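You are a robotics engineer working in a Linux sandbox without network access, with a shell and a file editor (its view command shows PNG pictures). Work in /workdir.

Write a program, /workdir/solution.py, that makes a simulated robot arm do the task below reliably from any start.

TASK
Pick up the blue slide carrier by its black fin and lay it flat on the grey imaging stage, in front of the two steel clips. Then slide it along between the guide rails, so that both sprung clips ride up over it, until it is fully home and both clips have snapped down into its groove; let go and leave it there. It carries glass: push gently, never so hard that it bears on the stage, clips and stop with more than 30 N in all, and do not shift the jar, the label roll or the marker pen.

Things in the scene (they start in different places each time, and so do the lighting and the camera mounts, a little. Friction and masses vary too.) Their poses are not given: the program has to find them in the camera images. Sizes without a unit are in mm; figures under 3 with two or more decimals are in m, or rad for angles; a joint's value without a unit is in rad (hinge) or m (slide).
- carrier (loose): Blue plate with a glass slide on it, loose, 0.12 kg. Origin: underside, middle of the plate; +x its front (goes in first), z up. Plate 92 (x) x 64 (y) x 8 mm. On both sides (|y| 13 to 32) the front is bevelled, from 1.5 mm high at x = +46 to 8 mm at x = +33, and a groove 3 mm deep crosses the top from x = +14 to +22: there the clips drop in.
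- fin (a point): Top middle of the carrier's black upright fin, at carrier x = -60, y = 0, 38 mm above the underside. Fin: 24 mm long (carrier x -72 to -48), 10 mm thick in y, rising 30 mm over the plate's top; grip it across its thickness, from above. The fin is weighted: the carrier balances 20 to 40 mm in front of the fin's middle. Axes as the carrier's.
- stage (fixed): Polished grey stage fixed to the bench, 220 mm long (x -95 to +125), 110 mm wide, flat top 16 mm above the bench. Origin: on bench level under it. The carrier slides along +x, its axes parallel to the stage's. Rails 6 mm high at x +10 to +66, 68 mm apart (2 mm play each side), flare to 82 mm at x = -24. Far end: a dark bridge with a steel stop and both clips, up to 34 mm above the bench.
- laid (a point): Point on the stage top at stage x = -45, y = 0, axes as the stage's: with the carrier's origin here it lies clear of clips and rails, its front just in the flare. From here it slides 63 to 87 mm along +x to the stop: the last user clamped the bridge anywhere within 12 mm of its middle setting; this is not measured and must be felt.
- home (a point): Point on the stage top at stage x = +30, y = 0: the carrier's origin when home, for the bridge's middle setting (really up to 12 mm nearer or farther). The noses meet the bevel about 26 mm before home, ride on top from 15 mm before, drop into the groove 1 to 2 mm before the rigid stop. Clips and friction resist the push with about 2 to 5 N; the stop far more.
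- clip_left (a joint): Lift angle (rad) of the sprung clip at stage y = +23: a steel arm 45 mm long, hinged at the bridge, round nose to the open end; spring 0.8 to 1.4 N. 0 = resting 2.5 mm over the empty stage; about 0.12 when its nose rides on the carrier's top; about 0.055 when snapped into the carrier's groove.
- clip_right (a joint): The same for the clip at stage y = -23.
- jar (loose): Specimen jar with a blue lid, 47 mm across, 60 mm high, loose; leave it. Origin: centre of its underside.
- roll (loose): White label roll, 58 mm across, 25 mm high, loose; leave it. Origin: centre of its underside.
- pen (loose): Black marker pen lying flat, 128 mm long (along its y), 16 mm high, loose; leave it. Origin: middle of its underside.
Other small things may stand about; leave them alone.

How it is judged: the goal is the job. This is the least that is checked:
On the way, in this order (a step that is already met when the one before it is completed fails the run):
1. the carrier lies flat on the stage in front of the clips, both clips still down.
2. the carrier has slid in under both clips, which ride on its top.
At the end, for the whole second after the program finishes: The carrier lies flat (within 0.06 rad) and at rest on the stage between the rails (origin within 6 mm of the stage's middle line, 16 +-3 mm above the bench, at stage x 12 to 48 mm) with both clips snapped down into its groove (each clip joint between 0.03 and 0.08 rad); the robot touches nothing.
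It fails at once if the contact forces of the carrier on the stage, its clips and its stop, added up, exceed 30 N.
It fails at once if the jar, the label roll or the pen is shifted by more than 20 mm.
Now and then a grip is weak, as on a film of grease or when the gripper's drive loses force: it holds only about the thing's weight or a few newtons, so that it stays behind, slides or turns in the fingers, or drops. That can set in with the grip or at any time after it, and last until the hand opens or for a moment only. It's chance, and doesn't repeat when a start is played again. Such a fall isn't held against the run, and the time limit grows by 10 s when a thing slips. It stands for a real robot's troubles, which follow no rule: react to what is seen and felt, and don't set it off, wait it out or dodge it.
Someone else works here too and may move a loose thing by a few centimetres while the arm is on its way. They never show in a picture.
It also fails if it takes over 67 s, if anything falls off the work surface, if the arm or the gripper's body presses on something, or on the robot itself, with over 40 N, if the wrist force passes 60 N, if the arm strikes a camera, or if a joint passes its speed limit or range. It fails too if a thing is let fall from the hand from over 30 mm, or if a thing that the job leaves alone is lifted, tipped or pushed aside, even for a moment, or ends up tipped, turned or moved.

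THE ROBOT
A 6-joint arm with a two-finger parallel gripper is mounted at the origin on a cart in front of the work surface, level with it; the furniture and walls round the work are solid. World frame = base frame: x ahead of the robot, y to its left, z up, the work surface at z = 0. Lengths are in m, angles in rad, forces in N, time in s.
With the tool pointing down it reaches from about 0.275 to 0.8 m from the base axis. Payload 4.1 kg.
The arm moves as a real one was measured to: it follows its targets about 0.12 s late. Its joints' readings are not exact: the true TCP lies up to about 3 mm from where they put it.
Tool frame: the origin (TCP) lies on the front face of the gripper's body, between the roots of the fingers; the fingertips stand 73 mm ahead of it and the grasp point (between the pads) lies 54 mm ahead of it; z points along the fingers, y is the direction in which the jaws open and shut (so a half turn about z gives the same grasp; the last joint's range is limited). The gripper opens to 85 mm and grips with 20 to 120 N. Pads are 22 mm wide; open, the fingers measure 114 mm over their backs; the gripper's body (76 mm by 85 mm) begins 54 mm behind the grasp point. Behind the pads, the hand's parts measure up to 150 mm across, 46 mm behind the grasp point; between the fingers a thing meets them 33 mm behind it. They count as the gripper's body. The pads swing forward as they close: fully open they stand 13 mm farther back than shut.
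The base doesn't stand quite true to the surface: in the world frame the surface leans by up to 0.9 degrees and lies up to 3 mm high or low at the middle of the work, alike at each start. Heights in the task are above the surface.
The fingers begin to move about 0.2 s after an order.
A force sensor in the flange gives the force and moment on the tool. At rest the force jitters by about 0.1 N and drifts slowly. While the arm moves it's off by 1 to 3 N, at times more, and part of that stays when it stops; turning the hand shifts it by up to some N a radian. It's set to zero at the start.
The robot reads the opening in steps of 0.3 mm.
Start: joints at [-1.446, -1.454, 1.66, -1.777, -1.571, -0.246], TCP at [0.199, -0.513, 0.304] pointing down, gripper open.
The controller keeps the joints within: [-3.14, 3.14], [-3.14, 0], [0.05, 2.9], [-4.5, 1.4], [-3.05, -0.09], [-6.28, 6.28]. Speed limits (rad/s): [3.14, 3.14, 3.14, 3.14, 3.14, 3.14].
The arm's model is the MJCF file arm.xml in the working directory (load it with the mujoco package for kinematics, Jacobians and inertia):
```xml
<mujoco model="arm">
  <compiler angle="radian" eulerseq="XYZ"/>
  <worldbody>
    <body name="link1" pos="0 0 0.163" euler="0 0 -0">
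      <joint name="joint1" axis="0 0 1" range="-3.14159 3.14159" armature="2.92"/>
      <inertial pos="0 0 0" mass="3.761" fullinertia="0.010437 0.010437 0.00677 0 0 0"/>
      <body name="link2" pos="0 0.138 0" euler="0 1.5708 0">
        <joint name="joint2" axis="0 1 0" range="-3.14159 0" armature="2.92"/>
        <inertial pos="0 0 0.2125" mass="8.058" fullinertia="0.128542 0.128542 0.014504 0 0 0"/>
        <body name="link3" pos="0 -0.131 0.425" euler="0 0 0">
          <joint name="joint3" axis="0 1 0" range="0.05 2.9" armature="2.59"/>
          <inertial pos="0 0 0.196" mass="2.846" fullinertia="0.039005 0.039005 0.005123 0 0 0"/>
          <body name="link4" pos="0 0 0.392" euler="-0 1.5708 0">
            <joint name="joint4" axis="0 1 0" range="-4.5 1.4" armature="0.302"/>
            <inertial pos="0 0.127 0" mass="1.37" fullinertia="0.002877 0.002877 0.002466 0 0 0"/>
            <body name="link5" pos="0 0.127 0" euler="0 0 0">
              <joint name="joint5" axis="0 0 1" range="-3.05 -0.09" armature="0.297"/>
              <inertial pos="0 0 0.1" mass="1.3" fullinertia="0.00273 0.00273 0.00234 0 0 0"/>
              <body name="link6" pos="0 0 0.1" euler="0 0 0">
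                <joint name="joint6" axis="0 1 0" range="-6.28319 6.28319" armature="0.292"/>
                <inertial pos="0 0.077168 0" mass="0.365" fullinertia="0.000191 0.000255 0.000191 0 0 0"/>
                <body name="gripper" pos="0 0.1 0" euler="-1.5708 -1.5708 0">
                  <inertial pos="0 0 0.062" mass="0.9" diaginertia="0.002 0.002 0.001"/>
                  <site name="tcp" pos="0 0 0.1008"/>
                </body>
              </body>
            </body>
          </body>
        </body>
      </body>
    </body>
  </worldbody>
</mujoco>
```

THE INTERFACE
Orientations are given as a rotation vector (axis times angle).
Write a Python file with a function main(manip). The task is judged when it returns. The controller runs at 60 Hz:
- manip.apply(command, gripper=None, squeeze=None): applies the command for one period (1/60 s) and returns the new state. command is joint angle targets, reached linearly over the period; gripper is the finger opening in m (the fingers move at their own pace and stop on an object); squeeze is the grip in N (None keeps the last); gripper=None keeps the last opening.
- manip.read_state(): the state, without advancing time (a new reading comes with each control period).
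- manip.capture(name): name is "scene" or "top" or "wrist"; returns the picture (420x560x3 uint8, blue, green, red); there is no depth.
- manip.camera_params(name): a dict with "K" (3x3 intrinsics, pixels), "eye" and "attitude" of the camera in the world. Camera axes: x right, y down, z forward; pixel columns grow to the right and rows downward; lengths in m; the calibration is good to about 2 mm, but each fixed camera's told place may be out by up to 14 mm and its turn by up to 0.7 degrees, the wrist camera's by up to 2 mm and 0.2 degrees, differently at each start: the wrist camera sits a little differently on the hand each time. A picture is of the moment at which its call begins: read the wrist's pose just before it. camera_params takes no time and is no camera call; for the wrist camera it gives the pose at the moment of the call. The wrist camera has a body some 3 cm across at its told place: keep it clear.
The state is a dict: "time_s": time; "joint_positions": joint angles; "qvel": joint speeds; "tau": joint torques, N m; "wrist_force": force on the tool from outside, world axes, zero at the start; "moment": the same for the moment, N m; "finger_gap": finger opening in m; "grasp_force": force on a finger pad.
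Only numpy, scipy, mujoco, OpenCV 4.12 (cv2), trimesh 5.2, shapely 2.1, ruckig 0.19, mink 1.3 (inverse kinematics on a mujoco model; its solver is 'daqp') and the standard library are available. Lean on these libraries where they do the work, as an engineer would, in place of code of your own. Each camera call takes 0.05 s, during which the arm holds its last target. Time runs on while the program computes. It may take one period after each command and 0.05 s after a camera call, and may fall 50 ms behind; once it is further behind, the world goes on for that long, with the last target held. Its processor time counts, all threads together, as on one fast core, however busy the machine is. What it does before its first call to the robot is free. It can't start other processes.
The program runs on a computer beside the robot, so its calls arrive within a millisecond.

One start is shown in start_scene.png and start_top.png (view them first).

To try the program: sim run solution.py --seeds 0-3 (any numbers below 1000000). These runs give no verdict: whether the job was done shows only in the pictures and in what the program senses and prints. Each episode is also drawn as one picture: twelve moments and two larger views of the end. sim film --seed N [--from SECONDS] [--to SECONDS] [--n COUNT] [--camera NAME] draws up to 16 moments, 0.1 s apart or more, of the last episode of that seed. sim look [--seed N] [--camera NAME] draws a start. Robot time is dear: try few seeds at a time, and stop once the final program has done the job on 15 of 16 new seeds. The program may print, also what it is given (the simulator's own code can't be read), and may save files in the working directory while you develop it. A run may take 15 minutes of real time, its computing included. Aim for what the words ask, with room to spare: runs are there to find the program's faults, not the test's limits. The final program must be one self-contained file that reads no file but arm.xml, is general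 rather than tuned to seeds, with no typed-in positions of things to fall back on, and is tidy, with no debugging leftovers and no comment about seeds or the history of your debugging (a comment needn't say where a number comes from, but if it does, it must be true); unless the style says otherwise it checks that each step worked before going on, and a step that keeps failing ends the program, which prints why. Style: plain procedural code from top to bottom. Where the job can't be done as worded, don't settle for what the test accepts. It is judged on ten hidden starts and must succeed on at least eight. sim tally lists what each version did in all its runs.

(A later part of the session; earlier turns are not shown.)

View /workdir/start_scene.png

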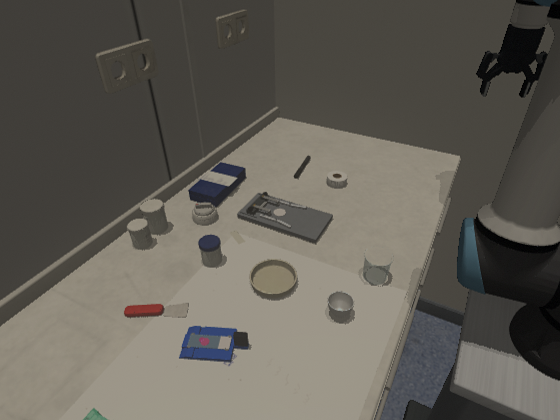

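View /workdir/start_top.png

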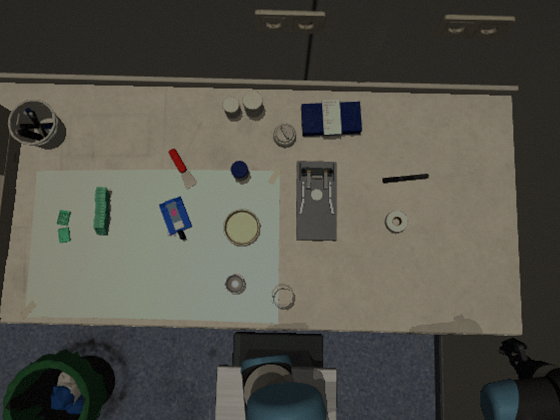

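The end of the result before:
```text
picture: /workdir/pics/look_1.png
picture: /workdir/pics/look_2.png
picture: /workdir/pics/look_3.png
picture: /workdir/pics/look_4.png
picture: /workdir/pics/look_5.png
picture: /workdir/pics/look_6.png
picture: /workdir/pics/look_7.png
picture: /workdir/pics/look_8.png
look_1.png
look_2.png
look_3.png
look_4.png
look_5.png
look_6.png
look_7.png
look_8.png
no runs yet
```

```bash
cd /workdir; python -c "
import cv2,numpy as np
I=[cv2.imread(f'pics/look_{i}.png') for i in range(1,9)]
print([i.shape for i in I])
I=[cv2.resize(i,(560,420)) for i in I]
cv2.imwrite('m.png',np.vstack([np.hstack(I[:3]),np.hstack(I[3:6]),np.hstack(I[6:]+[I[0]*0])]))"
```

View /workdir/m.png

```text
[(420, 560, 3), (420, 560, 3), (420, 560, 3), (420, 560, 3), (420, 560, 3), (420, 560, 3), (420, 560, 3), (420, 560, 3)]
```

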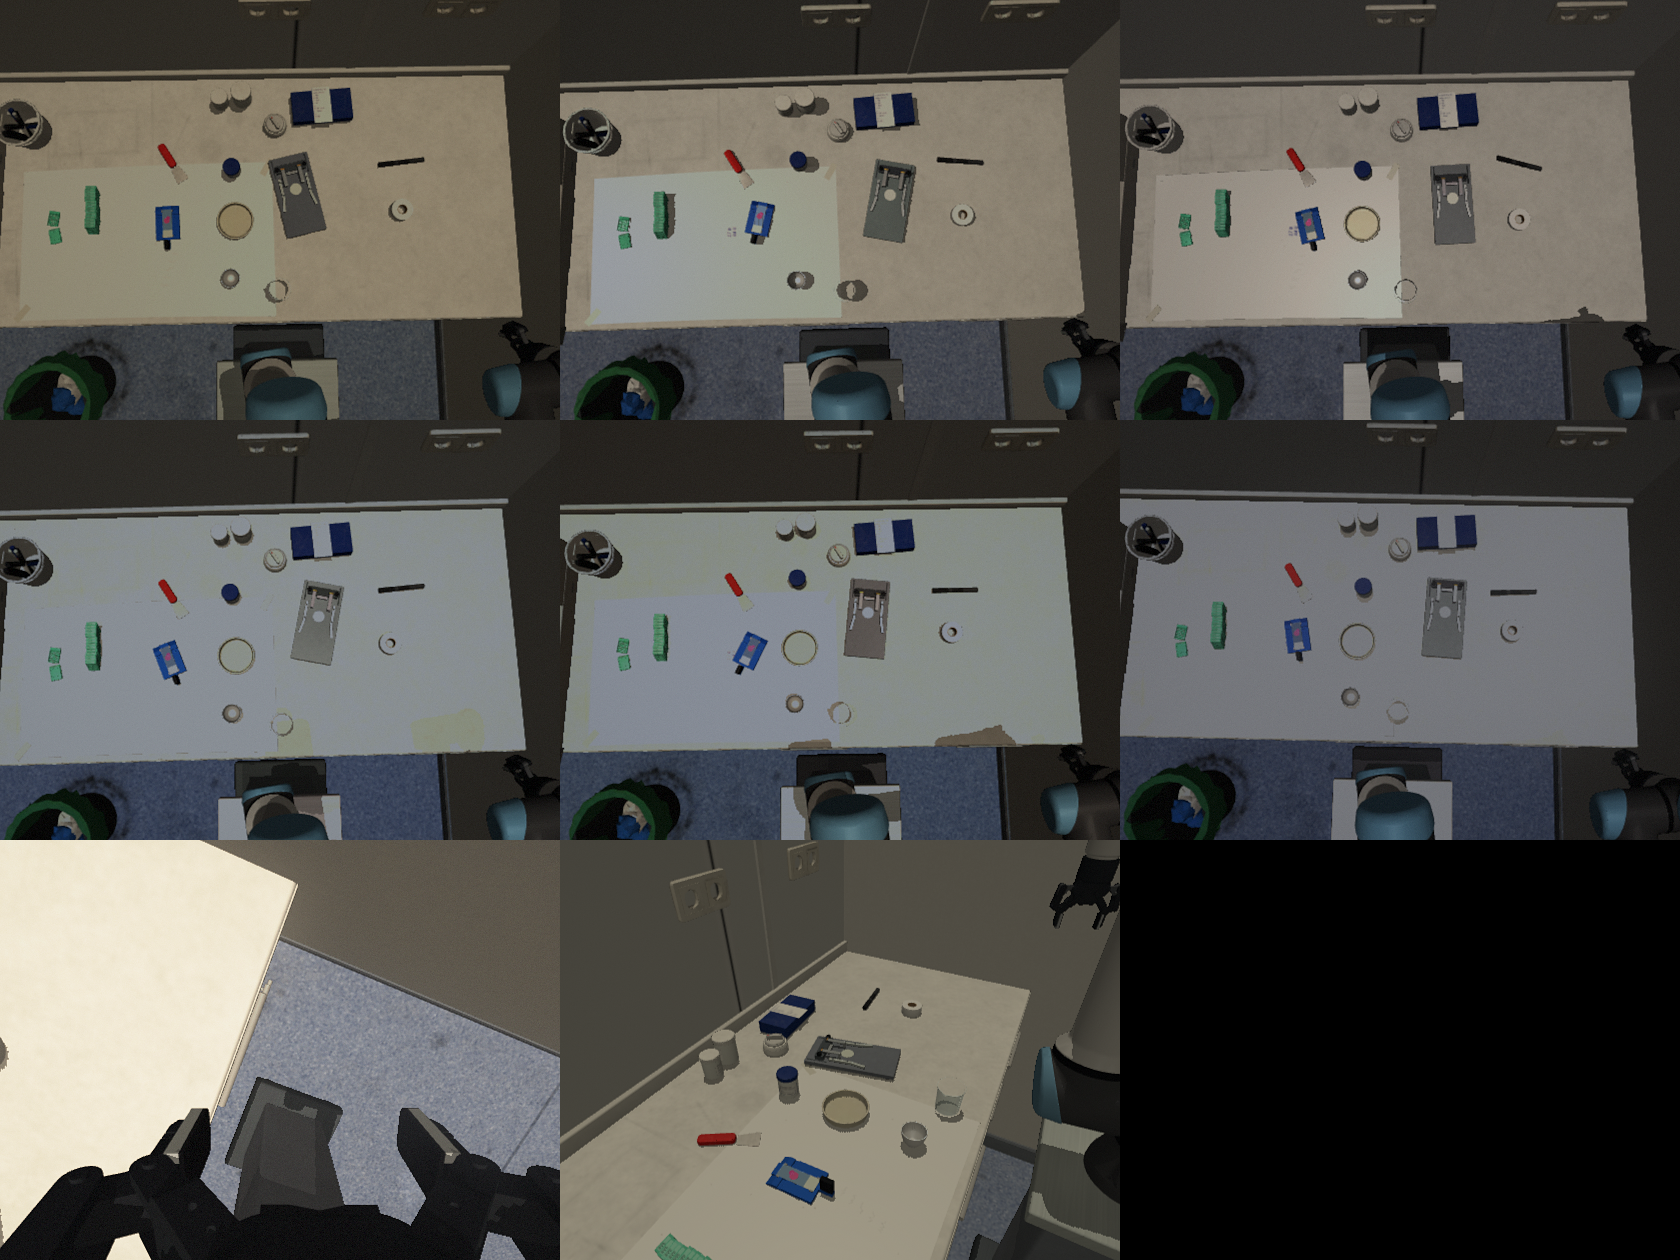

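```bash
cd /workdir; mkdir -p d; cat > p0.py <<'E'
import numpy as np, mujoco, cv2
from scipy.spatial.transform import Rotation as Ro
def main(manip):
    np.set_printoptions(precision=4,suppress=True)
    s=manip.read_state(); print(s)
    m=mujoco.MjModel.from_xml_path('arm.xml'); d=mujoco.MjData(m); d.qpos[:]=s['joint_positions']; mujoco.mj_kinematics(m,d)
    p=d.site_xpos[0]; R=d.site_xmat[0].reshape(3,3); print(p,R)
    for n in ['top','scene','wrist']:
        c=manip.camera_params(n); print(n,c)
    print(R.T@(c['eye']-p), R.T@Ro.from_rotvec(c['attitude']).as_matrix())
E
sim run p0.py --seeds 1
```

```text
seed 1: ran (1.3 s)
  peaks (forces smoothed over 0.04 s; joint_speed as a share of its limit): {'wrist_N': 0.02, 'joint_speed': 0.0}
  printed:
    {'time_s': 0.0, 'joint_positions': array([-1.4461, -1.4535,  1.66  , -1.7773, -1.5708, -0.2461]), 'qvel': array([-0.0004,  0.0001, -0.0012,  0.0002,  0.0007,  0.0007]), 'tau': array([ -0.3831, -27.2592, -22.7636,  -2.558 ,   0.0008,   0.0165]), 'wrist_force': array([0., 0., 0.]), 'moment': array([0.0123, 0.0082, 0.0046]), 'grasp_force': 0.0, 'finger_gap': 0.08543999999999999}
    [ 0.1993 -0.5126  0.3039] [[ 0.3624 -0.932  -0.    ]
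     [-0.932  -0.3624 -0.    ]
     [ 0.      0.     -1.    ]]
    top {'K': array([[497.649 ,   0.    , 283.8204],
           [  0.    , 497.649 , 206.1195],
           [  0.    ,   0.    ,   1.    ]]), 'eye': array([ 0.3728, -0.0262,  1.3463]), 'attitude': array([-2.1263,  2.1689, -0.1245])}
    scene {'K': array([[380.2651,   0.    , 281.3551],
           [  0.    , 380.2651, 216.2022],
           [  0.    ,   0.    ,   1.    ]]), 'eye': array([0.2607, 0.5896, 0.5893]), 'attitude': array([-0.6453,  2.563 , -1.22  ])}
    wrist {'K': array([[317.1276,   0.    , 283.3507],
           [  0.    , 317.1276, 213.2747],
           [  0.    ,   0.    ,   1.    ]]), 'eye': array([ 0.2353, -0.5756,  0.3735]), 'attitude': array([ 0.5621, -3.0066, -0.4325])}
    [ 0.0718 -0.0108 -0.0696] [[-0.0012 -0.9595 -0.2819]
     [ 1.     -0.0012 -0.0002]
     [-0.0001 -0.2819  0.9595]]
1 run
```

```bash
cd /workdir; cat > p1.py <<'E'
import numpy as np, mujoco, cv2, pickle, os, time
from scipy.spatial.transform import Rotation as Ro, Slerp
m=mujoco.MjModel.from_xml_path('arm.xml'); d=mujoco.MjData(m)
def fk(q):
    d.qpos[:]=q; mujoco.mj_kinematics(m,d); mujoco.mj_comPos(m,d); return d.site_xpos[0].copy(), d.site_xmat[0].reshape(3,3).copy()
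def ik(q,p,R):
    q=q.copy(); J=np.zeros((6,6))
    for i in range(30):
        a,B=fk(q); e=np.r_[p-a,Ro.from_matrix(R@B.T).as_rotvec()]
        if abs(e).max()<1e-6: break
        mujoco.mj_jacSite(m,d,J[:3],J[3:],0); dq=np.linalg.solve(J,e); q+=dq*min(1,.3/abs(dq).max())
    return q
def down(y): return Ro.from_euler('z',y).as_matrix()@np.diag([1,-1,-1.])
def main(manip):
    out=[]
    def snap(n):
        s=manip.read_state(); c=manip.camera_params(n); im=manip.capture(n); out.append((n,c,im,fk(s['joint_positions']))); return c,im
    c,im=snap('top'); snap('scene')
    h=cv2.cvtColor(im,cv2.COLOR_BGR2HSV); b=im.astype(float)
    k=((b[...,0]-b[...,2]>40)&(h[...,1]>150)); k[270:]=0; k[:175]=0; k[:,215:]=0
    v,u=np.nonzero(k); r=Ro.from_rotvec(c['attitude']).as_matrix()@np.linalg.inv(c['K'])@[u.mean(),v.mean(),1]; P=c['eye']-r*c['eye'][2]/r[2]; print(P)
    q=manip.read_state()['joint_positions'].copy()
    for p,T in [([0.50,-0.07,0.25],2),([0.46,-0.07,0.17],1),([P[0]-.03,P[1],0.22],1.6),([P[0]-.05,P[1],0.15],1)]:
        q1=ik(q,np.array(p),down(0)); n=int(T*60)
        for i in range(n):
            t=(i+1)/n; manip.apply(q+(q1-q)*t**3*(10-15*t+6*t*t))
        q=q1
        for i in range(24): s=manip.apply(q)
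        print(q,s['joint_positions']-q,s['wrist_force']); snap('wrist')
    pickle.dump(out,open(f'd/a{len(os.listdir("d"))}.pk','wb'))
E
sim run p1.py --seeds 1; sim run p1.py --seeds 4;  sim run p1.py --seeds 6; ls d; python -c "
import cv2,numpy as np,pickle,glob
F=sorted(glob.glob('d/a*.pk'))
cv2.imwrite('m.png',np.hstack([np.vstack([o[2] for o in pickle.load(open(f,'rb'))[2:]]) for f in F]))"
```

View /workdir/m.png

```text
seed 1: ran (8.8 s)
  peaks (forces smoothed over 0.04 s; joint_speed as a share of its limit): {'wrist_N': 1.17, 'joint_speed': 0.31}
  printed:
    [0.51123653 0.30869526 0.        ]
    [-0.40772701 -1.52514205  1.88150361 -1.92716378 -1.57079295 -0.40772334] [ 3.01364137e-06 -9.94814665e-06  3.88804361e-07 -2.23963638e-07
      4.95469122e-06 -6.59561277e-07] [ 1.93969173  5.62195349 -0.21788371]
    [-0.44314225 -1.52613634  2.11209326 -2.15675903 -1.57079301 -0.44313858] [-5.74692524e-06  3.37848991e-07 -9.26493120e-06  1.10252893e-05
      5.00838912e-06  2.57987227e-06] [2.62823815e+00 6.20425820e+00 3.40243190e-03]
    [ 0.33377496 -1.3423325   1.75205505 -1.98052743 -1.57079286  0.33377863] [ 5.04280217e-06  5.01666308e-07  4.94741822e-06 -5.72492204e-07
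     -7.14369546e-06 -1.06304050e-05] [1.51930461 5.33423342 0.16696292]
    [ 0.34595915 -1.29667487  1.89664583 -2.17077587 -1.57079287  0.34596283] [ 8.46844742e-07  2.87042770e-06 -9.82585640e-06  1.18742146e-05
      4.87122485e-06 -2.82636251e-06] [2.31049882 5.74110927 0.31766109]
seed 1 drawn, picture: /workdir/pics/film_2_1.png
1 run
seed 4: ran (8.8 s)
  peaks (forces smoothed over 0.04 s; joint_speed as a share of its limit): {'wrist_N': 1.11, 'joint_speed': 0.31}
  printed:
    [0.50960348 0.29275677 0.        ]
    [-0.40772701 -1.52514205  1.88150361 -1.92716378 -1.57079295 -0.40772334] [ 3.01340506e-06 -9.94813828e-06  3.88590957e-07 -2.23762609e-07
      4.95469768e-06 -6.59797586e-07] [ 4.40438313 -1.50882704  0.18798354]
    [-0.44314225 -1.52613634  2.11209326 -2.15675903 -1.57079301 -0.44313858] [-5.74692524e-06  3.37848991e-07 -9.26493120e-06  1.10252893e-05
      5.00838912e-06 -9.42012773e-06] [ 4.8966008  -1.05608604  0.30013684]
    [ 0.30724218 -1.36458559  1.77998681 -1.986206   -1.57079283  0.30724585] [ 5.82293688e-06  5.58706465e-06 -2.80648857e-06 -9.99647909e-06
      4.82560119e-06 -9.85027017e-06] [ 4.78457492 -1.62264747 -0.35877244]
    [ 0.31871064 -1.31803747  1.92533422 -2.17810158 -1.57079284  0.31871431] [-2.63553990e-06  5.46698367e-06 -6.22272716e-06  1.75799195e-05
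      4.83857159e-06  5.69125299e-06] [ 4.68212295 -1.64834734  0.5146752 ]
seed 4 drawn, picture: /workdir/pics/film_3_4.png
1 run
seed 6: ran (8.8 s)
  peaks (forces smoothed over 0.04 s; joint_speed as a share of its limit): {'wrist_N': 1.06, 'joint_speed': 0.31}
  printed:
    [0.53344228 0.2711341  0.        ]
    [-0.40772701 -1.52514205  1.88150361 -1.92716378 -1.57079295 -0.40772334] [ 3.01358218e-06  2.05185998e-06  3.88752570e-07  1.17760775e-05
      4.95469768e-06 -6.59620464e-07] [-5.68641415 -1.02199133 -0.06468818]
    [-0.44314225 -1.52613634  2.11209326 -2.15675903 -1.57079301 -0.44313858] [ 6.25307476e-06  3.37848991e-07 -9.26493120e-06  1.10252893e-05
     -6.99161088e-06  2.57987227e-06] [-5.68688058 -1.35479791  0.23249167]
    [ 0.25747455 -1.3421618   1.75183833 -1.98048114 -1.57079277  0.25747823] [-2.55243369e-06 -2.19618018e-06  5.66849542e-06  1.13623179e-06
      4.77467280e-06 -6.22564045e-06] [-5.07026585 -1.39370417  0.0242398 ]
    [ 0.26695481 -1.29820191  1.89871443 -2.17131715 -1.57079278  0.26695848] [-2.80615452e-06  5.91425164e-06 -1.44253288e-05  1.31532566e-05
      4.78369958e-06  5.52063866e-06] [-5.82831136 -1.09323305  0.66386014]
seed 6 drawn, picture: /workdir/pics/film_4_6.png
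1 run
a0.pk
a1.pk
a2.pk
```

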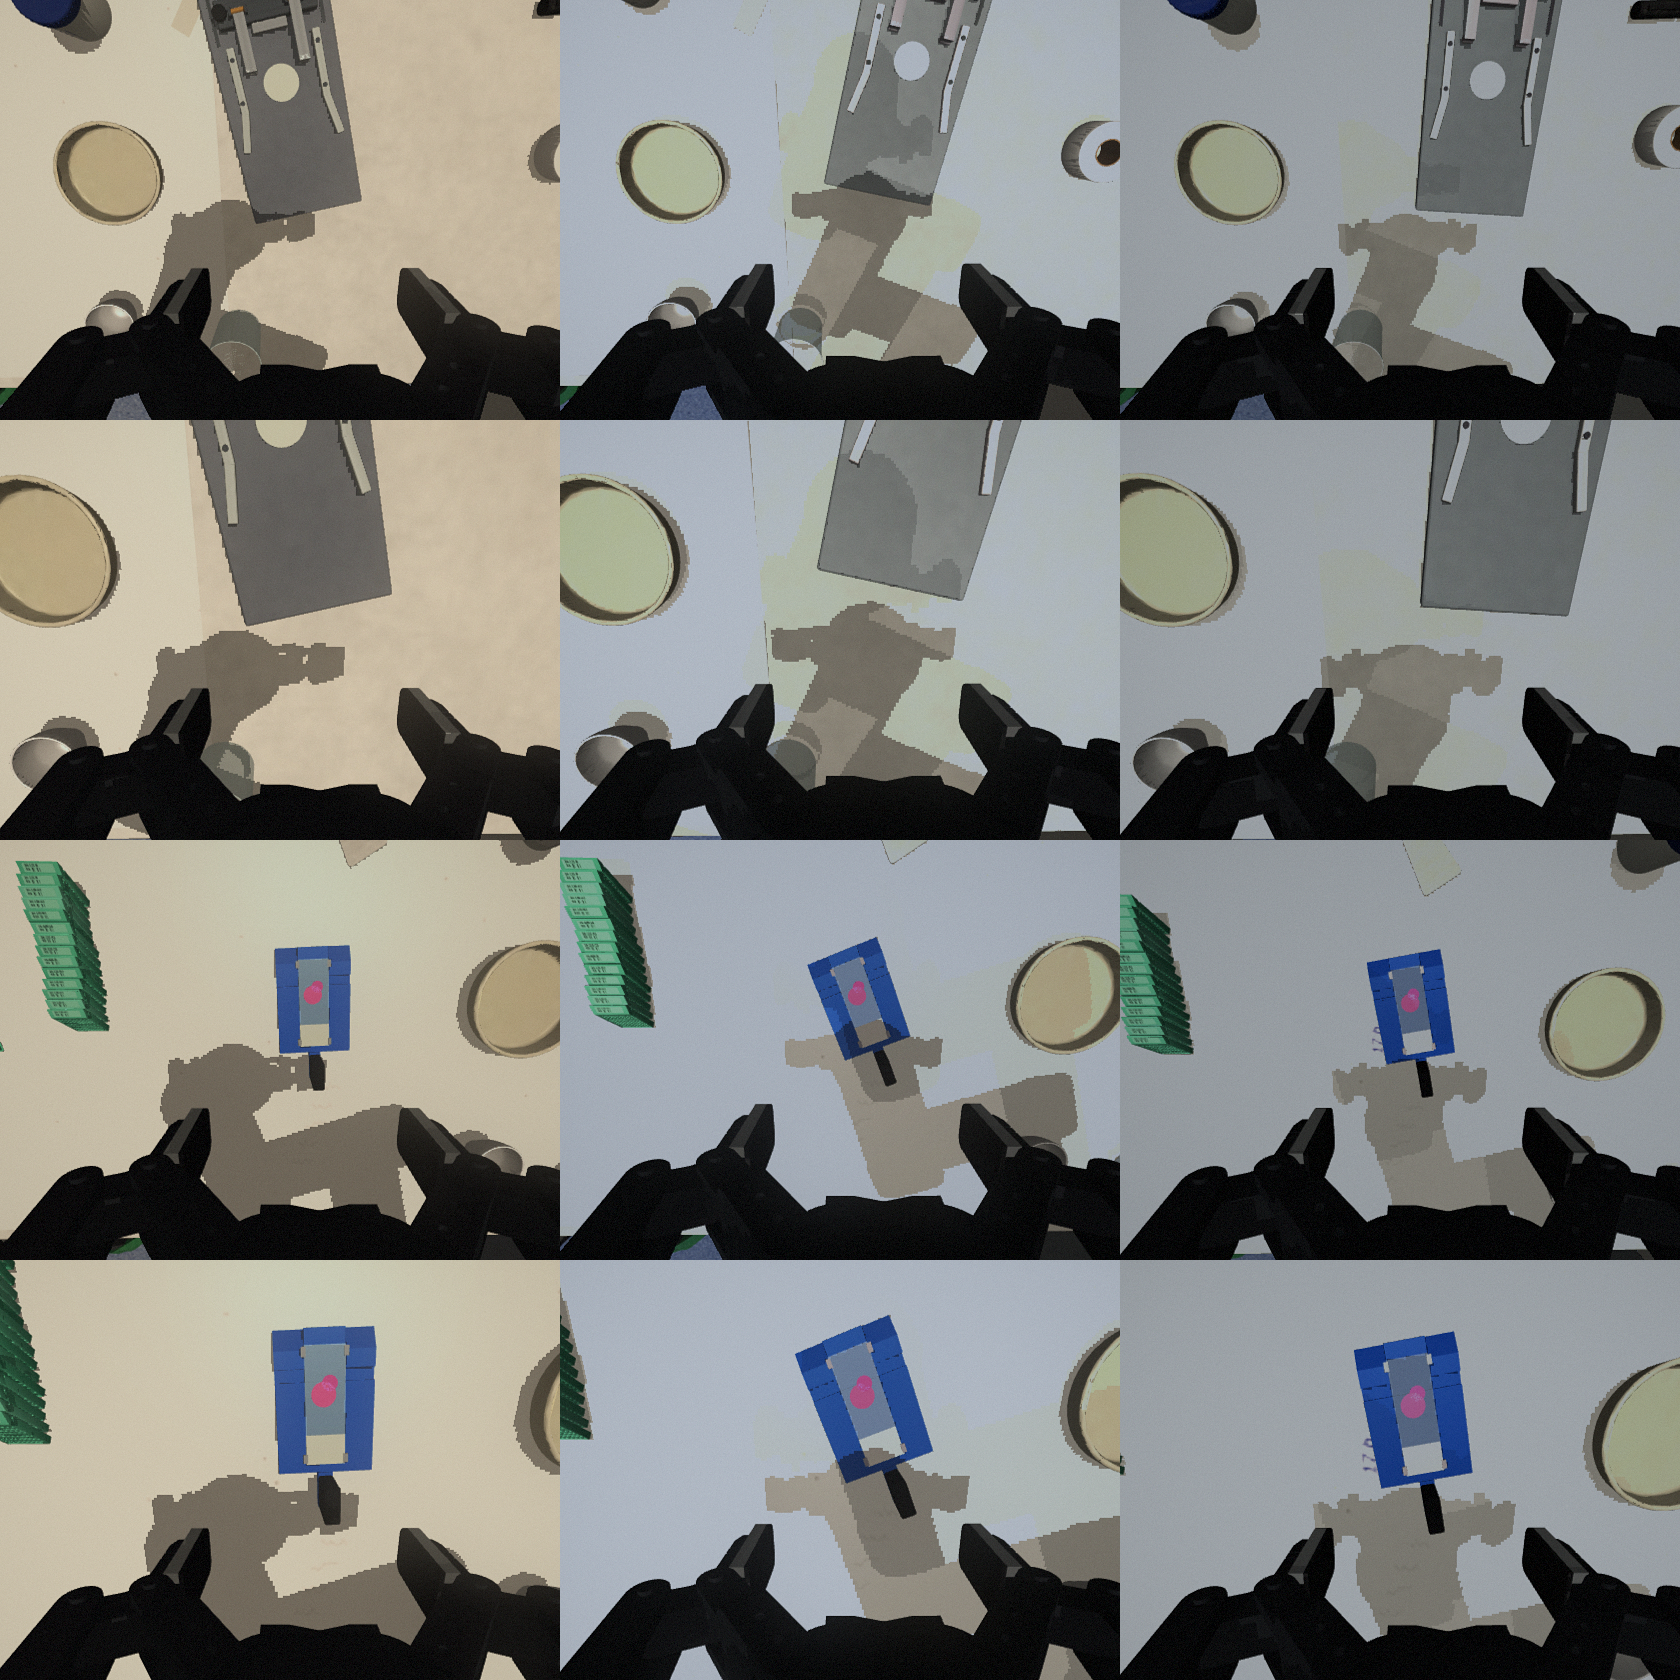

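```bash
cd /workdir; python -c "
import cv2,numpy as np,pickle,glob
A=[pickle.load(open(f,'rb')) for f in sorted(glob.glob('d/a*.pk'))]
z=lambda im,x,y:cv2.resize(im[y:y+230,x:x+180],None,fx=3.4,fy=3.4,interpolation=cv2.INTER_CUBIC)
r1=np.hstack([z(A[0][2][2],190,0),z(A[1][2][2],260,0),z(A[2][2][2],280,0)])
r2=np.hstack([z(A[0][5][2],240,50),z(A[1][5][2],220,40),z(A[2][5][2],210,55)])
cv2.imwrite('m.png',np.vstack([r1,r2]))
for a in A:
  for o in a[:3]: print(o[0],o[1]['K'].ravel()[[0,2,5]],o[1]['eye'], o[3][1].T@(o[1]['eye']-o[3][0]))
"
```

View /workdir/m.png

```text
top [497.64901511 283.82038571 206.11948042] [ 0.3728008  -0.02619709  1.3462556 ] [-0.39047265 -0.33795183 -1.042355  ]
scene [380.26506116 281.35513607 216.20219025] [0.26073052 0.58960578 0.58930214] [-1.0050405  -0.45664841 -0.28539522]
wrist [317.12764055 283.35072446 213.27467794] [ 0.57181372 -0.05924242  0.31961005] [ 0.0718148  -0.01075434 -0.06960472]
top [497.64901511 283.82038571 206.11948042] [ 0.37666484 -0.02905385  1.3393342 ] [-0.38641962 -0.34052059 -1.0354293 ]
scene [380.26506116 281.35513607 216.20219025] [0.25151994 0.59648866 0.61817131] [-1.01479236 -0.45055748 -0.31426891]
wrist [317.12764055 283.35072446 213.27467794] [ 0.57181395 -0.05924279  0.31961013] [ 0.07181503 -0.01075397 -0.06960481]
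top [497.64901511 283.82038571 206.11948042] [ 0.35765228 -0.04759583  1.37796307] [-0.37603118 -0.31608312 -1.07405806]
scene [380.26506116 281.35513607 216.20219025] [0.26056613 0.60307865 0.61870059] [-1.01766297 -0.46137144 -0.31479364]
wrist [317.12764055 283.35072446 213.27467794] [ 0.57181375 -0.05924246  0.31961005] [ 0.07181455 -0.01075442 -0.06961325]
```

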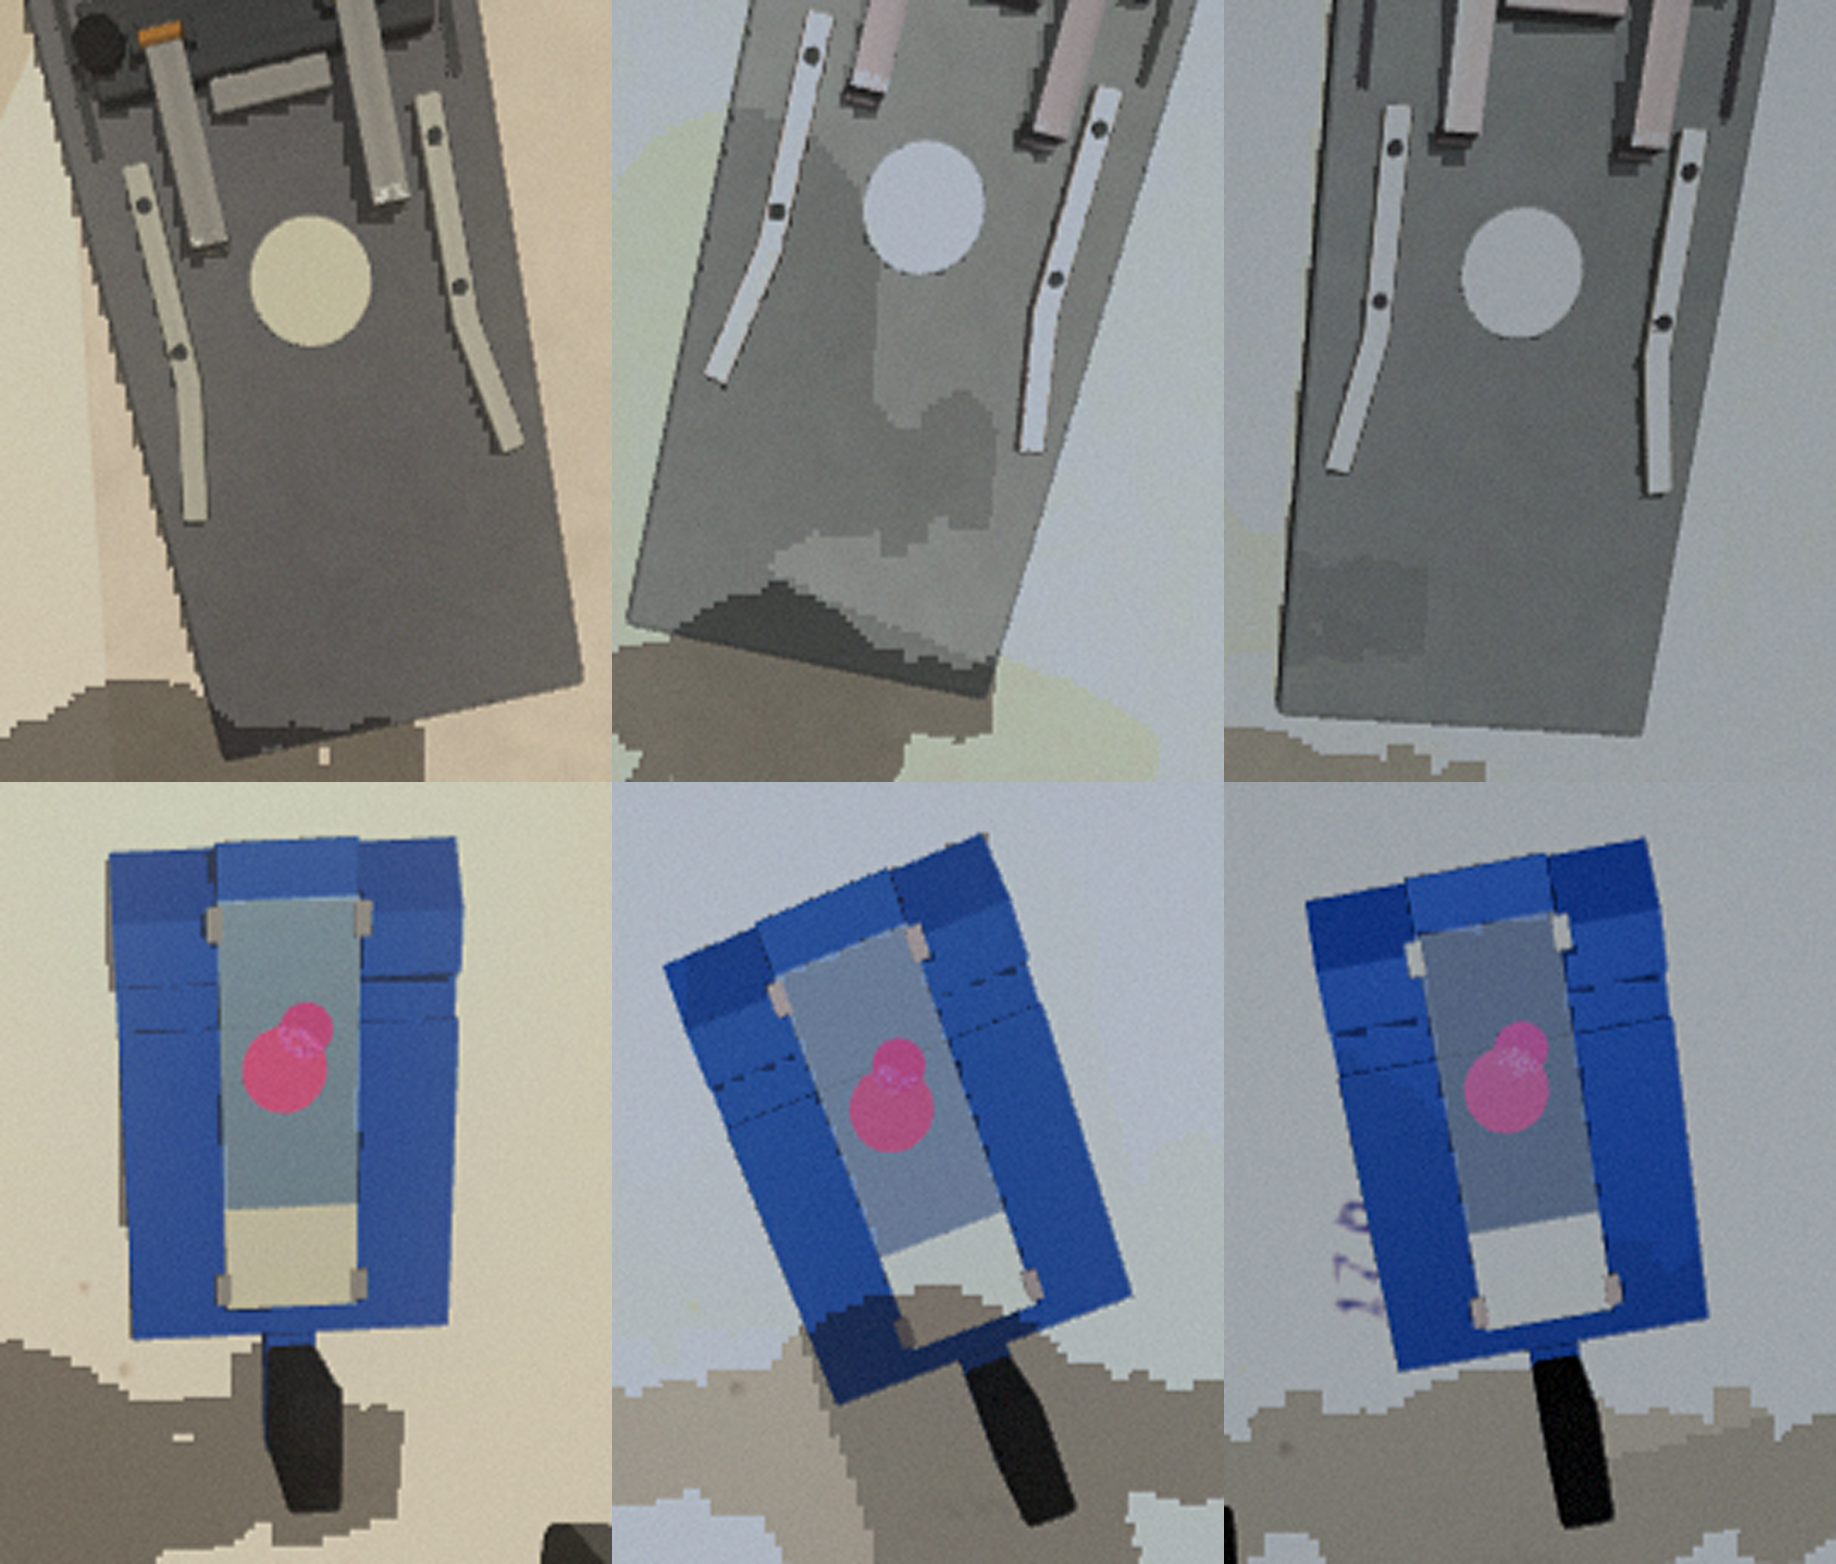

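```bash
cd /workdir; cat > vis.py <<'E'
import cv2
import numpy as np
from scipy.optimize import least_squares
from scipy.spatial.transform import Rotation

MM = 0.001
STAGE_TOP = 16 * MM

# ---------------------------------------------------------------- poses (4x4)

def pose(x=0.0, y=0.0, z=0.0, yaw=0.0, pitch=0.0):
    """A pose from position, heading and nose-down pitch."""
    T = np.eye(4)
    T[:3, :3] = Rotation.from_euler("ZY", [yaw, pitch]).as_matrix()
    T[:3, 3] = x, y, z
    return T


def twist_pose(v):
    T = np.eye(4)
    T[:3, :3] = cv2.Rodrigues(np.array(v[3:], float))[0]
    T[:3, 3] = v[:3]
    return T


def heading(T):
    return np.arctan2(T[1, 0], T[0, 0])


def tilt(T):
    return np.arccos(np.clip(T[2, 2], -1, 1))


def level(T):
    return pose(*T[:3, 3], heading(T))


def transform(T, points):
    return points @ T[:3, :3].T + T[:3, 3]


inv = np.linalg.inv

# ---------------------------------------------------------------- pictures

def project(view, T, points):
    """Pixels of points given in the frame T."""
    p = transform(inv(view["pose"]) @ T, points) @ view["K"].T
    return p[..., :2] / p[..., 2:]


def back_project(view, pixels, z):
    """World x, y of pixels that lie at height z."""
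    rays = np.c_[pixels, np.ones(len(pixels))] @ (view["pose"][:3, :3] @ inv(view["K"])).T
    eye = view["pose"][:3, 3]
    return (eye + rays * (z - eye[2]) / rays[:, 2:])[:, :2]


def sample(image, pixels):
    return cv2.remap(image, pixels.astype(np.float32), None, cv2.INTER_LINEAR,
                     borderMode=cv2.BORDER_REPLICATE)


def grid(xs, ys, z):
    """Points on a level grid given in mm: one row for each y."""
    return np.stack(np.broadcast_arrays(np.array(xs)[None, :], np.array(ys)[:, None], z), -1) * MM


def blueness(view):
    """About 0.6 on the carrier's plate and under 0.25 on grey things, in light or shade."""
    blue, _, red = cv2.split(cv2.GaussianBlur(view["image"].astype(np.float32), (0, 0), 0.6))
    return (blue - red) / (blue + red + 15)


def brightness(view):
    grey = cv2.cvtColor(view["image"], cv2.COLOR_BGR2GRAY).astype(np.float32)
    return np.log(cv2.GaussianBlur(grey, (0, 0), 0.6) + 8)


def outline(walls):
    """Sample walls (start, end, top, bottom, sign), and their mirror images in y, every 2 mm.

    A row holds x, y, top, bottom, the outward normal, and the sign: +1 if the inside is the
    brighter or bluer side. The outside is on the left of start -> end.
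    """
    rows = []
    for start, end, top, bottom, sign in walls:
        along = np.subtract(end, start)
        length = np.hypot(*along)
        for x, y in np.linspace(start, end, int(length / 2) + 3)[1:-1]:
            for side in (1, -1):
                rows.append([x * MM, side * y * MM, top * MM, bottom * MM,
                             -along[1] / length, side * along[0] / length, sign])
    return np.array(rows)


CARRIER_EDGES = outline([
    ((-46, 32), (13, 32), 8, 0, 1), ((23, 32), (33, 32), 8, 0, 1),
    ((-46, 9), (-46, 32), 8, 0, 1), ((46, 32), (46, 14), 1.5, 0, 1)])
STAGE_EDGES = outline([
    ((-95, 55), (125, 55), 16, 0, -1), ((-95, 0), (-95, 55), 16, 0, -1)])


def fit_edges(view, feature, edges, T, prior, spread, reaches, least_step):
    """Refine the pose T so that the model's edges lie on steps in the feature image.

    The pose is held loosely to prior, by spread (three shifts, three turns). Returns the pose
    and the share of edge points that were found where the pose puts them.
    """
    normals = np.c_[edges[:, 4:6], np.zeros(len(edges))]
    tangents = np.cross([0, 0, 1], normals)
    for reach in reaches:
        eye = (inv(T) @ view["pose"])[:3, 3]
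        wall_seen = np.sum((eye[:2] - edges[:, :2]) * edges[:, 4:6], 1) > 0
        points = np.c_[edges[:, :2], np.where(wall_seen, edges[:, 3], edges[:, 2])]
        pixels = project(view, T, points)
        out = (project(view, T, points + MM * tangents) - pixels)[:, ::-1] * [1, -1]
        out *= np.sign(np.sum(out * (project(view, T, points + MM * normals) - pixels), 1))[:, None]
        out /= np.linalg.norm(out, axis=1, keepdims=True) + 1e-12
        offsets = np.arange(-reach - 1, reach + 1.1, 0.25)
        profile = sample(feature, pixels[:, None] + offsets[:, None] * out[:, None])
        steps = (profile[:, :-8] - profile[:, 8:]) * edges[:, 6:]
        steps = cv2.GaussianBlur(steps, (7, 1), 1.5)
        offsets = offsets[4:-4]
        best = np.argmax(steps * (1 - 0.3 * (offsets / reach) ** 2 * (reach > 3)), 1)
        inside = np.all((pixels > 2) & (pixels < np.array(feature.shape[::-1]) - 3), 1)
        found = inside & (steps[np.arange(len(best)), best] > least_step)
        if found.sum() < 20:
            return T, 0.0
        targets = pixels + offsets[best, None] * out

        def misfit(v):
            return np.sum((project(view, T @ twist_pose(v), points) - targets) * out, 1)[found]

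        def residuals(v):
            off = inv(prior) @ T @ twist_pose(v)
            error, scale = misfit(v), max(0.6, reach / 4)
            return np.r_[np.sign(error) * scale * np.sqrt(np.log1p((error / scale) ** 2)),
                         np.r_[off[:3, 3], cv2.Rodrigues(off[:3, :3])[0].ravel()] / spread]

        v = least_squares(residuals, np.zeros(6), method="lm", x_scale=[1, 1, 1, 20, 20, 20],
                          ftol=1e-3).x
        share = np.sum(np.abs(misfit(v)) < 1.2) / len(edges)
        T = T @ twist_pose(v)
    return T, share


def stage_template(step):
    """The stage from above, drawn at step mm a pixel, in log brightness."""
    x, y, _ = np.moveaxis(grid(np.arange(-110, 110), np.arange(-70, 70), 0) / MM + 0.5, -1, 0)
    y = np.abs(y)
    drawing = np.where((x > -95) & (y < 55), 0, 0.6)
    inner = np.interp(x, [-24, 10], [41, 34])
    drawing[(x > -24) & (x < 66) & (y > inner) & (y < inner + 5)] = 0.6
    drawing[np.hypot(x - 30, y) < 16] = 0.6
    drawing[(x > 88) & (y < 45)] = -0.4
    return cv2.resize(drawing.astype(np.float32), None, fx=1 / step, fy=1 / step,
                      interpolation=cv2.INTER_AREA)


def search_stage(view, centre, radius, headings, step):
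    """The best match of the stage's template within radius mm of centre: (pose, score)."""
    def band_pass(image):
        return cv2.GaussianBlur(image, (0, 0), 0.7) - cv2.GaussianBlur(image, (0, 0), 12 / step)

    template, bright = band_pass(stage_template(step)), brightness(view)
    xs, ys = (np.arange(-radius - half, radius + half, step) + step / 2 for half in (110, 70))
    points = grid(xs, ys, 19)
    best, best_score = None, -1
    for yaw in headings:
        T = pose(*centre, 0, yaw)
        scores = cv2.matchTemplate(band_pass(sample(bright, project(view, T, points))), template,
                                   cv2.TM_CCOEFF_NORMED)
        _, score, _, place = cv2.minMaxLoc(scores)
        if score > best_score:
            best, best_score = T @ pose(*(np.array(place) * step - radius) * MM), score
    return best, best_score
E
cat > t1.py <<'E'
from vis import *
import pickle,glob,time
def V(o):
    T=twist_pose(np.r_[o[1]['eye'],o[1]['attitude']]); return dict(image=o[2],K=o[1]['K'],pose=T)
A=[[V(o) for o in pickle.load(open(f,'rb'))] for f in sorted(glob.glob('d/a*.pk'))]
def show(T): return np.round(np.r_[T[:3,3]*1000,Rotation.from_matrix(T[:3,:3]).as_euler('ZYX',degrees=True)],2)
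np.set_printoptions(suppress=True)
if __name__=='__main__':
  ims=[]
  for a in A:
    t=time.time(); T,s=search_stage(a[0],(0.55,0),400,np.radians(np.arange(-180,180,6)),4); print('top',show(T),s,time.time()-t)
    t=time.time(); T,s=search_stage(a[2],T[:2,3],50,heading(T)+np.radians(np.arange(-8,9,2)),2); print('wr',show(T),s,time.time()-t)
    for v in a[2:4]:
        t=time.time(); T2,s=fit_edges(v,brightness(v),STAGE_EDGES,T,T,np.array([1,1,.01,.003,.003,1]),(6,3,2),.1); print(show(T2),s,time.time()-t)
        if v is a[2]:
            im=sample(v['image'],project(v,T2,grid(np.arange(-100,110,.125),np.arange(-60,60,.25),22)[:,::2]))
            for x in range(-100,110,10): cv2.line(im,((x+100)*4,0),((x+100)*4,480),(0,0,255) if x==0 else (0,160,0),1)
            for y in (-41,-34,0,34,41): cv2.line(im,(0,(y+60)*4),(900,(y+60)*4),(255,0,0),1)
            ims.append(im)
  cv2.imwrite('m.png',np.vstack(ims))
E
OMP_NUM_THREADS=1 python t1.py
```

View /workdir/m.png

```text
top [563.89 -46.12   0.    12.     0.     0.  ] 0.808745801448822 0.2865407466888428
wr [575.88 -64.02   0.    12.     0.     0.  ] 0.6901569366455078 0.02439427375793457
[575.43 -62.96  -3.16  12.51  -0.05   0.02] 0.8705035971223022 0.014633417129516602
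[575.02 -63.57  -4.37  12.54  -0.05   0.02] 0.6294964028776978 0.013254165649414062
top [ 576.16 -107.79    0.    -12.      0.      0.  ] 0.6199073195457458 0.1947622299194336
wr [ 593.77 -111.54    0.    -12.      0.      0.  ] 0.5058869123458862 0.020157337188720703
[ 592.93 -112.98   -7.    -12.24    0.01    0.02] 0.8273381294964028 0.012755393981933594
[ 592.96 -113.43   -7.52  -12.24    0.      0.  ] 0.5863309352517986 0.017379045486450195
top [ 572.01 -135.04    0.     -6.      0.      0.  ] 0.6081951260566711 0.19371676445007324
wr [ 578.27 -131.47    0.     -4.      0.      0.  ] 0.5789687633514404 0.018132448196411133
[ 575.77 -132.27   -5.65   -3.94   -0.02    0.03] 0.89568345323741 0.012785911560058594
[ 575.83 -133.09   -6.05   -3.91   -0.03    0.02] 0.658273381294964 0.013622760772705078
```

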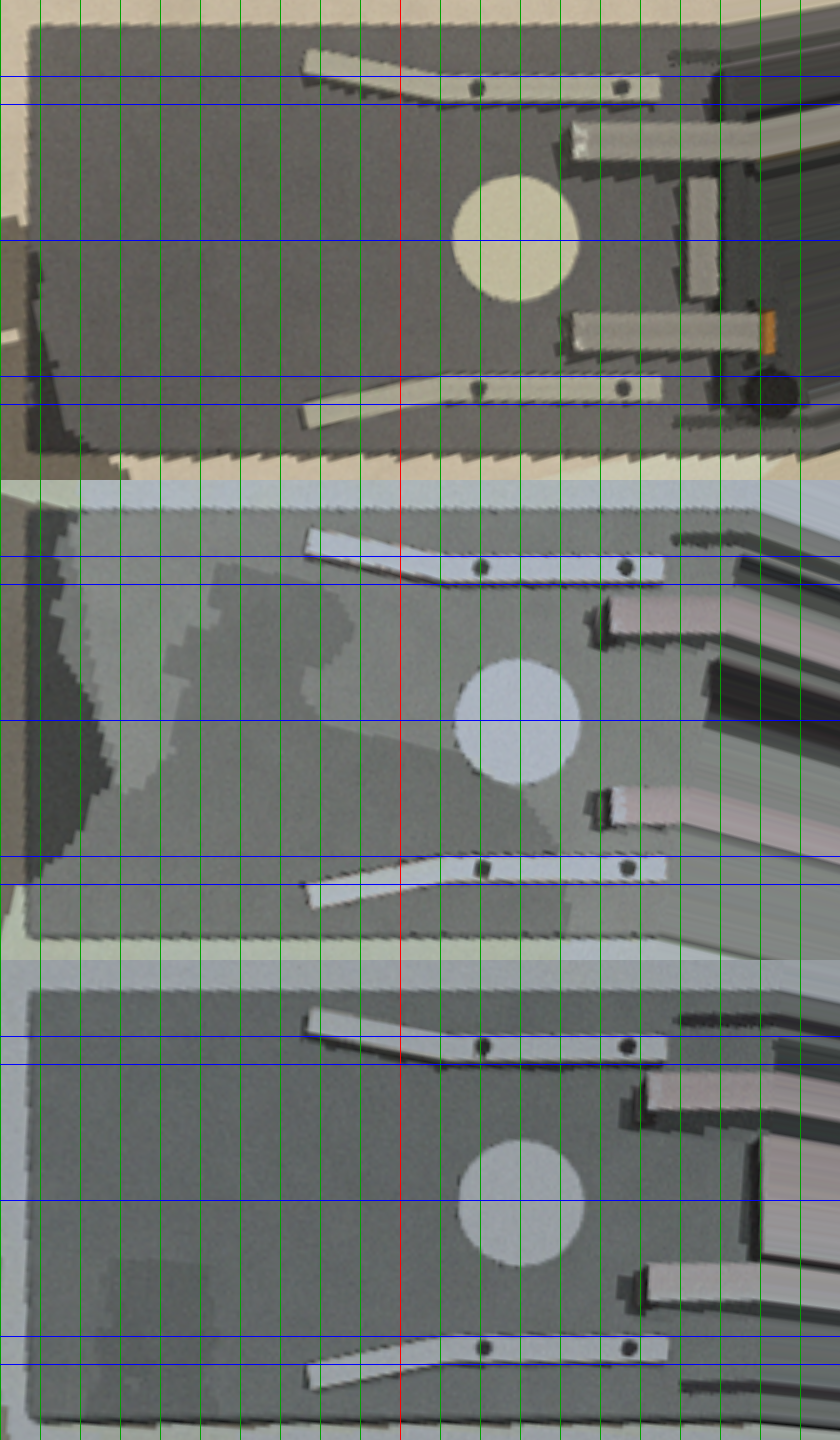

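```bash
cd /workdir; python - <<'E'
s=open('vis.py').read()
s=s.replace("return np.log(cv2.GaussianBlur(grey, (0, 0), 0.6) + 8)","return cv2.GaussianBlur(np.sqrt(grey), (0, 0), 0.6) / 5")
s=s.replace('''    ((-95, 55), (125, 55), 16, 0, -1), ((-95, 0), (-95, 55), 16, 0, -1)])''','''    ((-95, 55), (70, 55), 16, 0, -1), ((-95, 0), (-95, 55), 16, 0, -1),      # plate
    ((10, 40), (66, 40), 22, 22, 1), ((66, 34), (10, 34), 22, 22, 1),        # straight rail
    ((-23, 47), (10, 40), 22, 22, 1), ((10, 34), (-24, 41), 22, 22, 1),      # flare
    ((66, 40), (66, 34), 22, 22, 1), ((-24, 41), (-23, 47), 22, 22, 1)])     # rail ends''')
s=s.replace("inner + 5","inner + 6").replace(", in log brightness","")
s+='''

def carrier_match(view, blue, T):
    """How well the picture shows a carrier at T: blue lanes, and no blue on the glass or beside."""
    lanes = sample(blue, project(view, T, LANES)).mean()
    return lanes - 0.5 * (sample(blue, project(view, T, GLASS)).mean()
                          + sample(blue, project(view, T, BESIDE)).mean())


LANES = grid(range(-42, 43, 6), [-28, -19, 19, 28], 8)
GLASS = grid(range(-38, 31, 6), [-7, 7], 10)
BESIDE = np.concatenate([grid(range(-42, 43, 6), [-38, 38], 4).reshape(1, -1, 3),
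                         grid([-53, 53], [-28, -21, -14, 14, 21, 28], 4).reshape(1, -1, 3)], 1)
FIN = grid(range(-69, -52, 4), [-2, 2], 30)


def search_carrier(view, z):
    """The rough pose of the patch that looks most like the carrier lying at height z, or None."""
    blue, bright = (blueness(view) > 0.33).astype(np.uint8), brightness(view)
    patches = cv2.morphologyEx(blue, cv2.MORPH_CLOSE, np.ones((3, 3), np.uint8))
    blue = blue.astype(np.float32)
    best, best_score = None, 0.6
    for contour in cv2.findContours(patches, cv2.RETR_EXTERNAL, cv2.CHAIN_APPROX_NONE)[0]:
        if len(contour) < 40:
            continue
        corners = back_project(view, contour[:, 0], z + 8 * MM) / MM
        centre, size, angle = cv2.minAreaRect(corners.astype(np.float32))
        if not (35 < min(size) < 90 and 60 < max(size) < 130):
            continue
        for quarter in range(4):
            T = pose(*np.multiply(centre, MM), z, np.radians(angle + 90 * quarter))
            ends = [sample(bright, project(view, T @ pose(yaw=turn), FIN)).mean()
                    for turn in (0, np.pi)]
            score = carrier_match(view, blue, T) + 0.4 * (1 - ends[0] / ends[1])
            if ends[0] < ends[1] and score > best_score:
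                best, best_score = T, score
    print(best_score)
    return best
'''
open('vis.py','w').write(s)
E
cat > t2.py <<'E'
from t1 import *
for a in A:
    T,s=search_stage(a[0],(0.55,0),400,np.radians(np.arange(-180,180,6)),4); print('top',show(T),s)
    T,s=search_stage(a[2],T[:2,3],50,heading(T)+np.radians(np.arange(-8,9,2)),2); print('wr',show(T),s)
    for v in a[2:4]:
      for tl in (.003,.03):
        T2,s=fit_edges(v,brightness(v),STAGE_EDGES,T,T,np.array([1,1,.01,tl,tl,1]),(4,3,2),.08); print(show(T2),s)
    print('carrier',show(search_carrier(a[0],0)))
    for v in a[4:]:
      t=time.time();T=search_carrier(v,0); print(show(T),time.time()-t)
      for tl in (.003,.1):
        t=time.time();T2,s=fit_edges(v,blueness(v),CARRIER_EDGES,T,T,np.array([1,1,.01,tl,tl,1]),(8,3,2),.1); print('  ',show(T2),s,time.time()-t)
v=dict(A[0][0])
for i in range(1,7):
    v['image']=cv2.imread(f'pics/look_{i}.png'); T,s=search_stage(v,(0.55,0),400,np.radians(np.arange(-180,180,6)),4); print(show(T),s,show(search_carrier(v,0)))
E
python t2.py
```

```text
top [563.89 -46.12   0.    12.     0.     0.  ] 0.8413748145103455
wr [575.88 -64.02   0.    12.     0.     0.  ] 0.7264901995658875
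[575.69 -63.11  -1.95  12.41  -0.13   0.19] 0.9551886792452831
[575.67 -62.69  -1.04  12.42  -1.     2.17] 0.9716981132075472
[575.11 -63.56  -3.69  12.46  -0.07   0.11] 0.5778301886792453
[575.5  -63.37  -1.21  12.39  -1.62   1.7 ] 0.6533018867924528
1.2646871
carrier [508.24 307.08   0.     0.83   0.     0.  ]
1.2275156
[516.67 293.22   0.     2.49   0.     0.  ] 0.009699344635009766
   [518.19 293.07  -0.44   2.48  -0.     0.01] 1.0 0.014303445816040039
   [518.21 293.12  -0.29   2.49  -0.21   0.63] 1.0 0.01642751693725586
1.2282093
[516.9  292.72   0.     2.46   0.     0.  ] 0.010162591934204102
   [518.48 292.71   0.28   2.48  -0.01   0.03] 1.0 0.017090797424316406
   [518.44 292.77   0.47   2.52  -0.48   0.84] 1.0 0.01717376708984375
top [ 576.16 -107.79    0.    -12.      0.      0.  ] 0.6962458491325378
wr [ 593.77 -111.54    0.    -12.      0.      0.  ] 0.5546529293060303
[ 593.34 -112.97   -5.05  -12.36   -0.01    0.11] 0.9764150943396226
[ 593.75 -112.46   -3.57  -12.28   -0.17    1.84] 0.9693396226415094
[ 593.1  -113.33   -6.75  -12.23   -0.03    0.07] 0.46226415094339623
[ 593.43 -112.96   -4.51  -12.24   -0.46    2.49] 0.5235849056603774
1.2606328
carrier [507.38 289.77   0.    20.37   0.     0.  ]
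1.2514672
[514.95 288.63   0.    20.92   0.     0.  ] 0.00818777084350586
   [516.13 288.93  -2.57  21.03  -0.     0.01] 1.0 0.0181729793548584
   [516.1  288.99  -2.47  21.    -0.47   0.89] 1.0 0.017377376556396484
1.2560076
[514.98 288.14   0.    20.95   0.     0.  ] 0.007414340972900391
   [516.43 288.61  -1.8   20.97  -0.01   0.02] 1.0 0.014929771423339844
   [516.36 288.65  -1.62  20.98  -0.71   1.04] 1.0 0.013872385025024414
top [ 572.01 -135.04    0.     -6.      0.      0.  ] 0.6409951448440552
wr [ 578.27 -131.47    0.     -4.      0.      0.  ] 0.620961606502533
[ 576.4  -132.04   -3.69   -4.08   -0.05    0.11] 0.9882075471698113
[ 576.4  -131.92   -3.46   -4.     -0.38    0.48] 0.9882075471698113
[ 576.13 -132.76   -5.04   -3.92   -0.03    0.02] 0.5542452830188679
[ 576.36 -132.66   -3.59   -3.88   -1.02    0.11] 0.5919811320754716
1.2020991
carrier [531.53 269.91   0.    11.22   0.     0.  ]
1.3222718
[531.79 274.06   0.     9.85   0.     0.  ] 0.008220672607421875
   [533.65 274.42   0.19   9.93  -0.     0.01] 1.0 0.017233610153198242
   [533.65 274.49   0.42   9.88  -0.5    0.96] 1.0 0.014395952224731445
1.322308
[532.06 273.78   0.     9.79   0.     0.  ] 0.006804466247558594
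   [533.99 274.03   1.12   9.94  -0.01   0.02] 1.0 0.014719486236572266
   [533.93 274.09   1.24   9.89  -0.76   1.1 ] 1.0 0.016472339630126953
1.2646871
[563.89 -46.12   0.    12.     0.     0.  ] 0.8413748145103455 [508.24 307.08   0.     0.83   0.     0.  ]
1.2087638
[ 546.86 -130.19    0.    -12.      0.      0.  ] 0.7524356245994568 [518.41 220.81   0.   -12.53   0.     0.  ]
1.1866573
[ 534. -140.    0.    0.    0.    0.] 0.7093851566314697 [500.64 247.25   0.    13.     0.     0.  ]
1.2539597
[541.78 -96.4    0.   -12.     0.     0.  ] 0.7107692360877991 [463.39 302.18   0.    21.2    0.     0.  ]
1.1016628
[550.85 -68.46   0.    -6.     0.     0.  ] 0.6460127830505371 [484.42 247.6    0.   -26.4    0.     0.  ]
1.1600178
[ 553.79 -117.04    0.     -6.      0.      0.  ] 0.7151537537574768 [529.17 281.31   0.     8.42   0.     0.  ]
```

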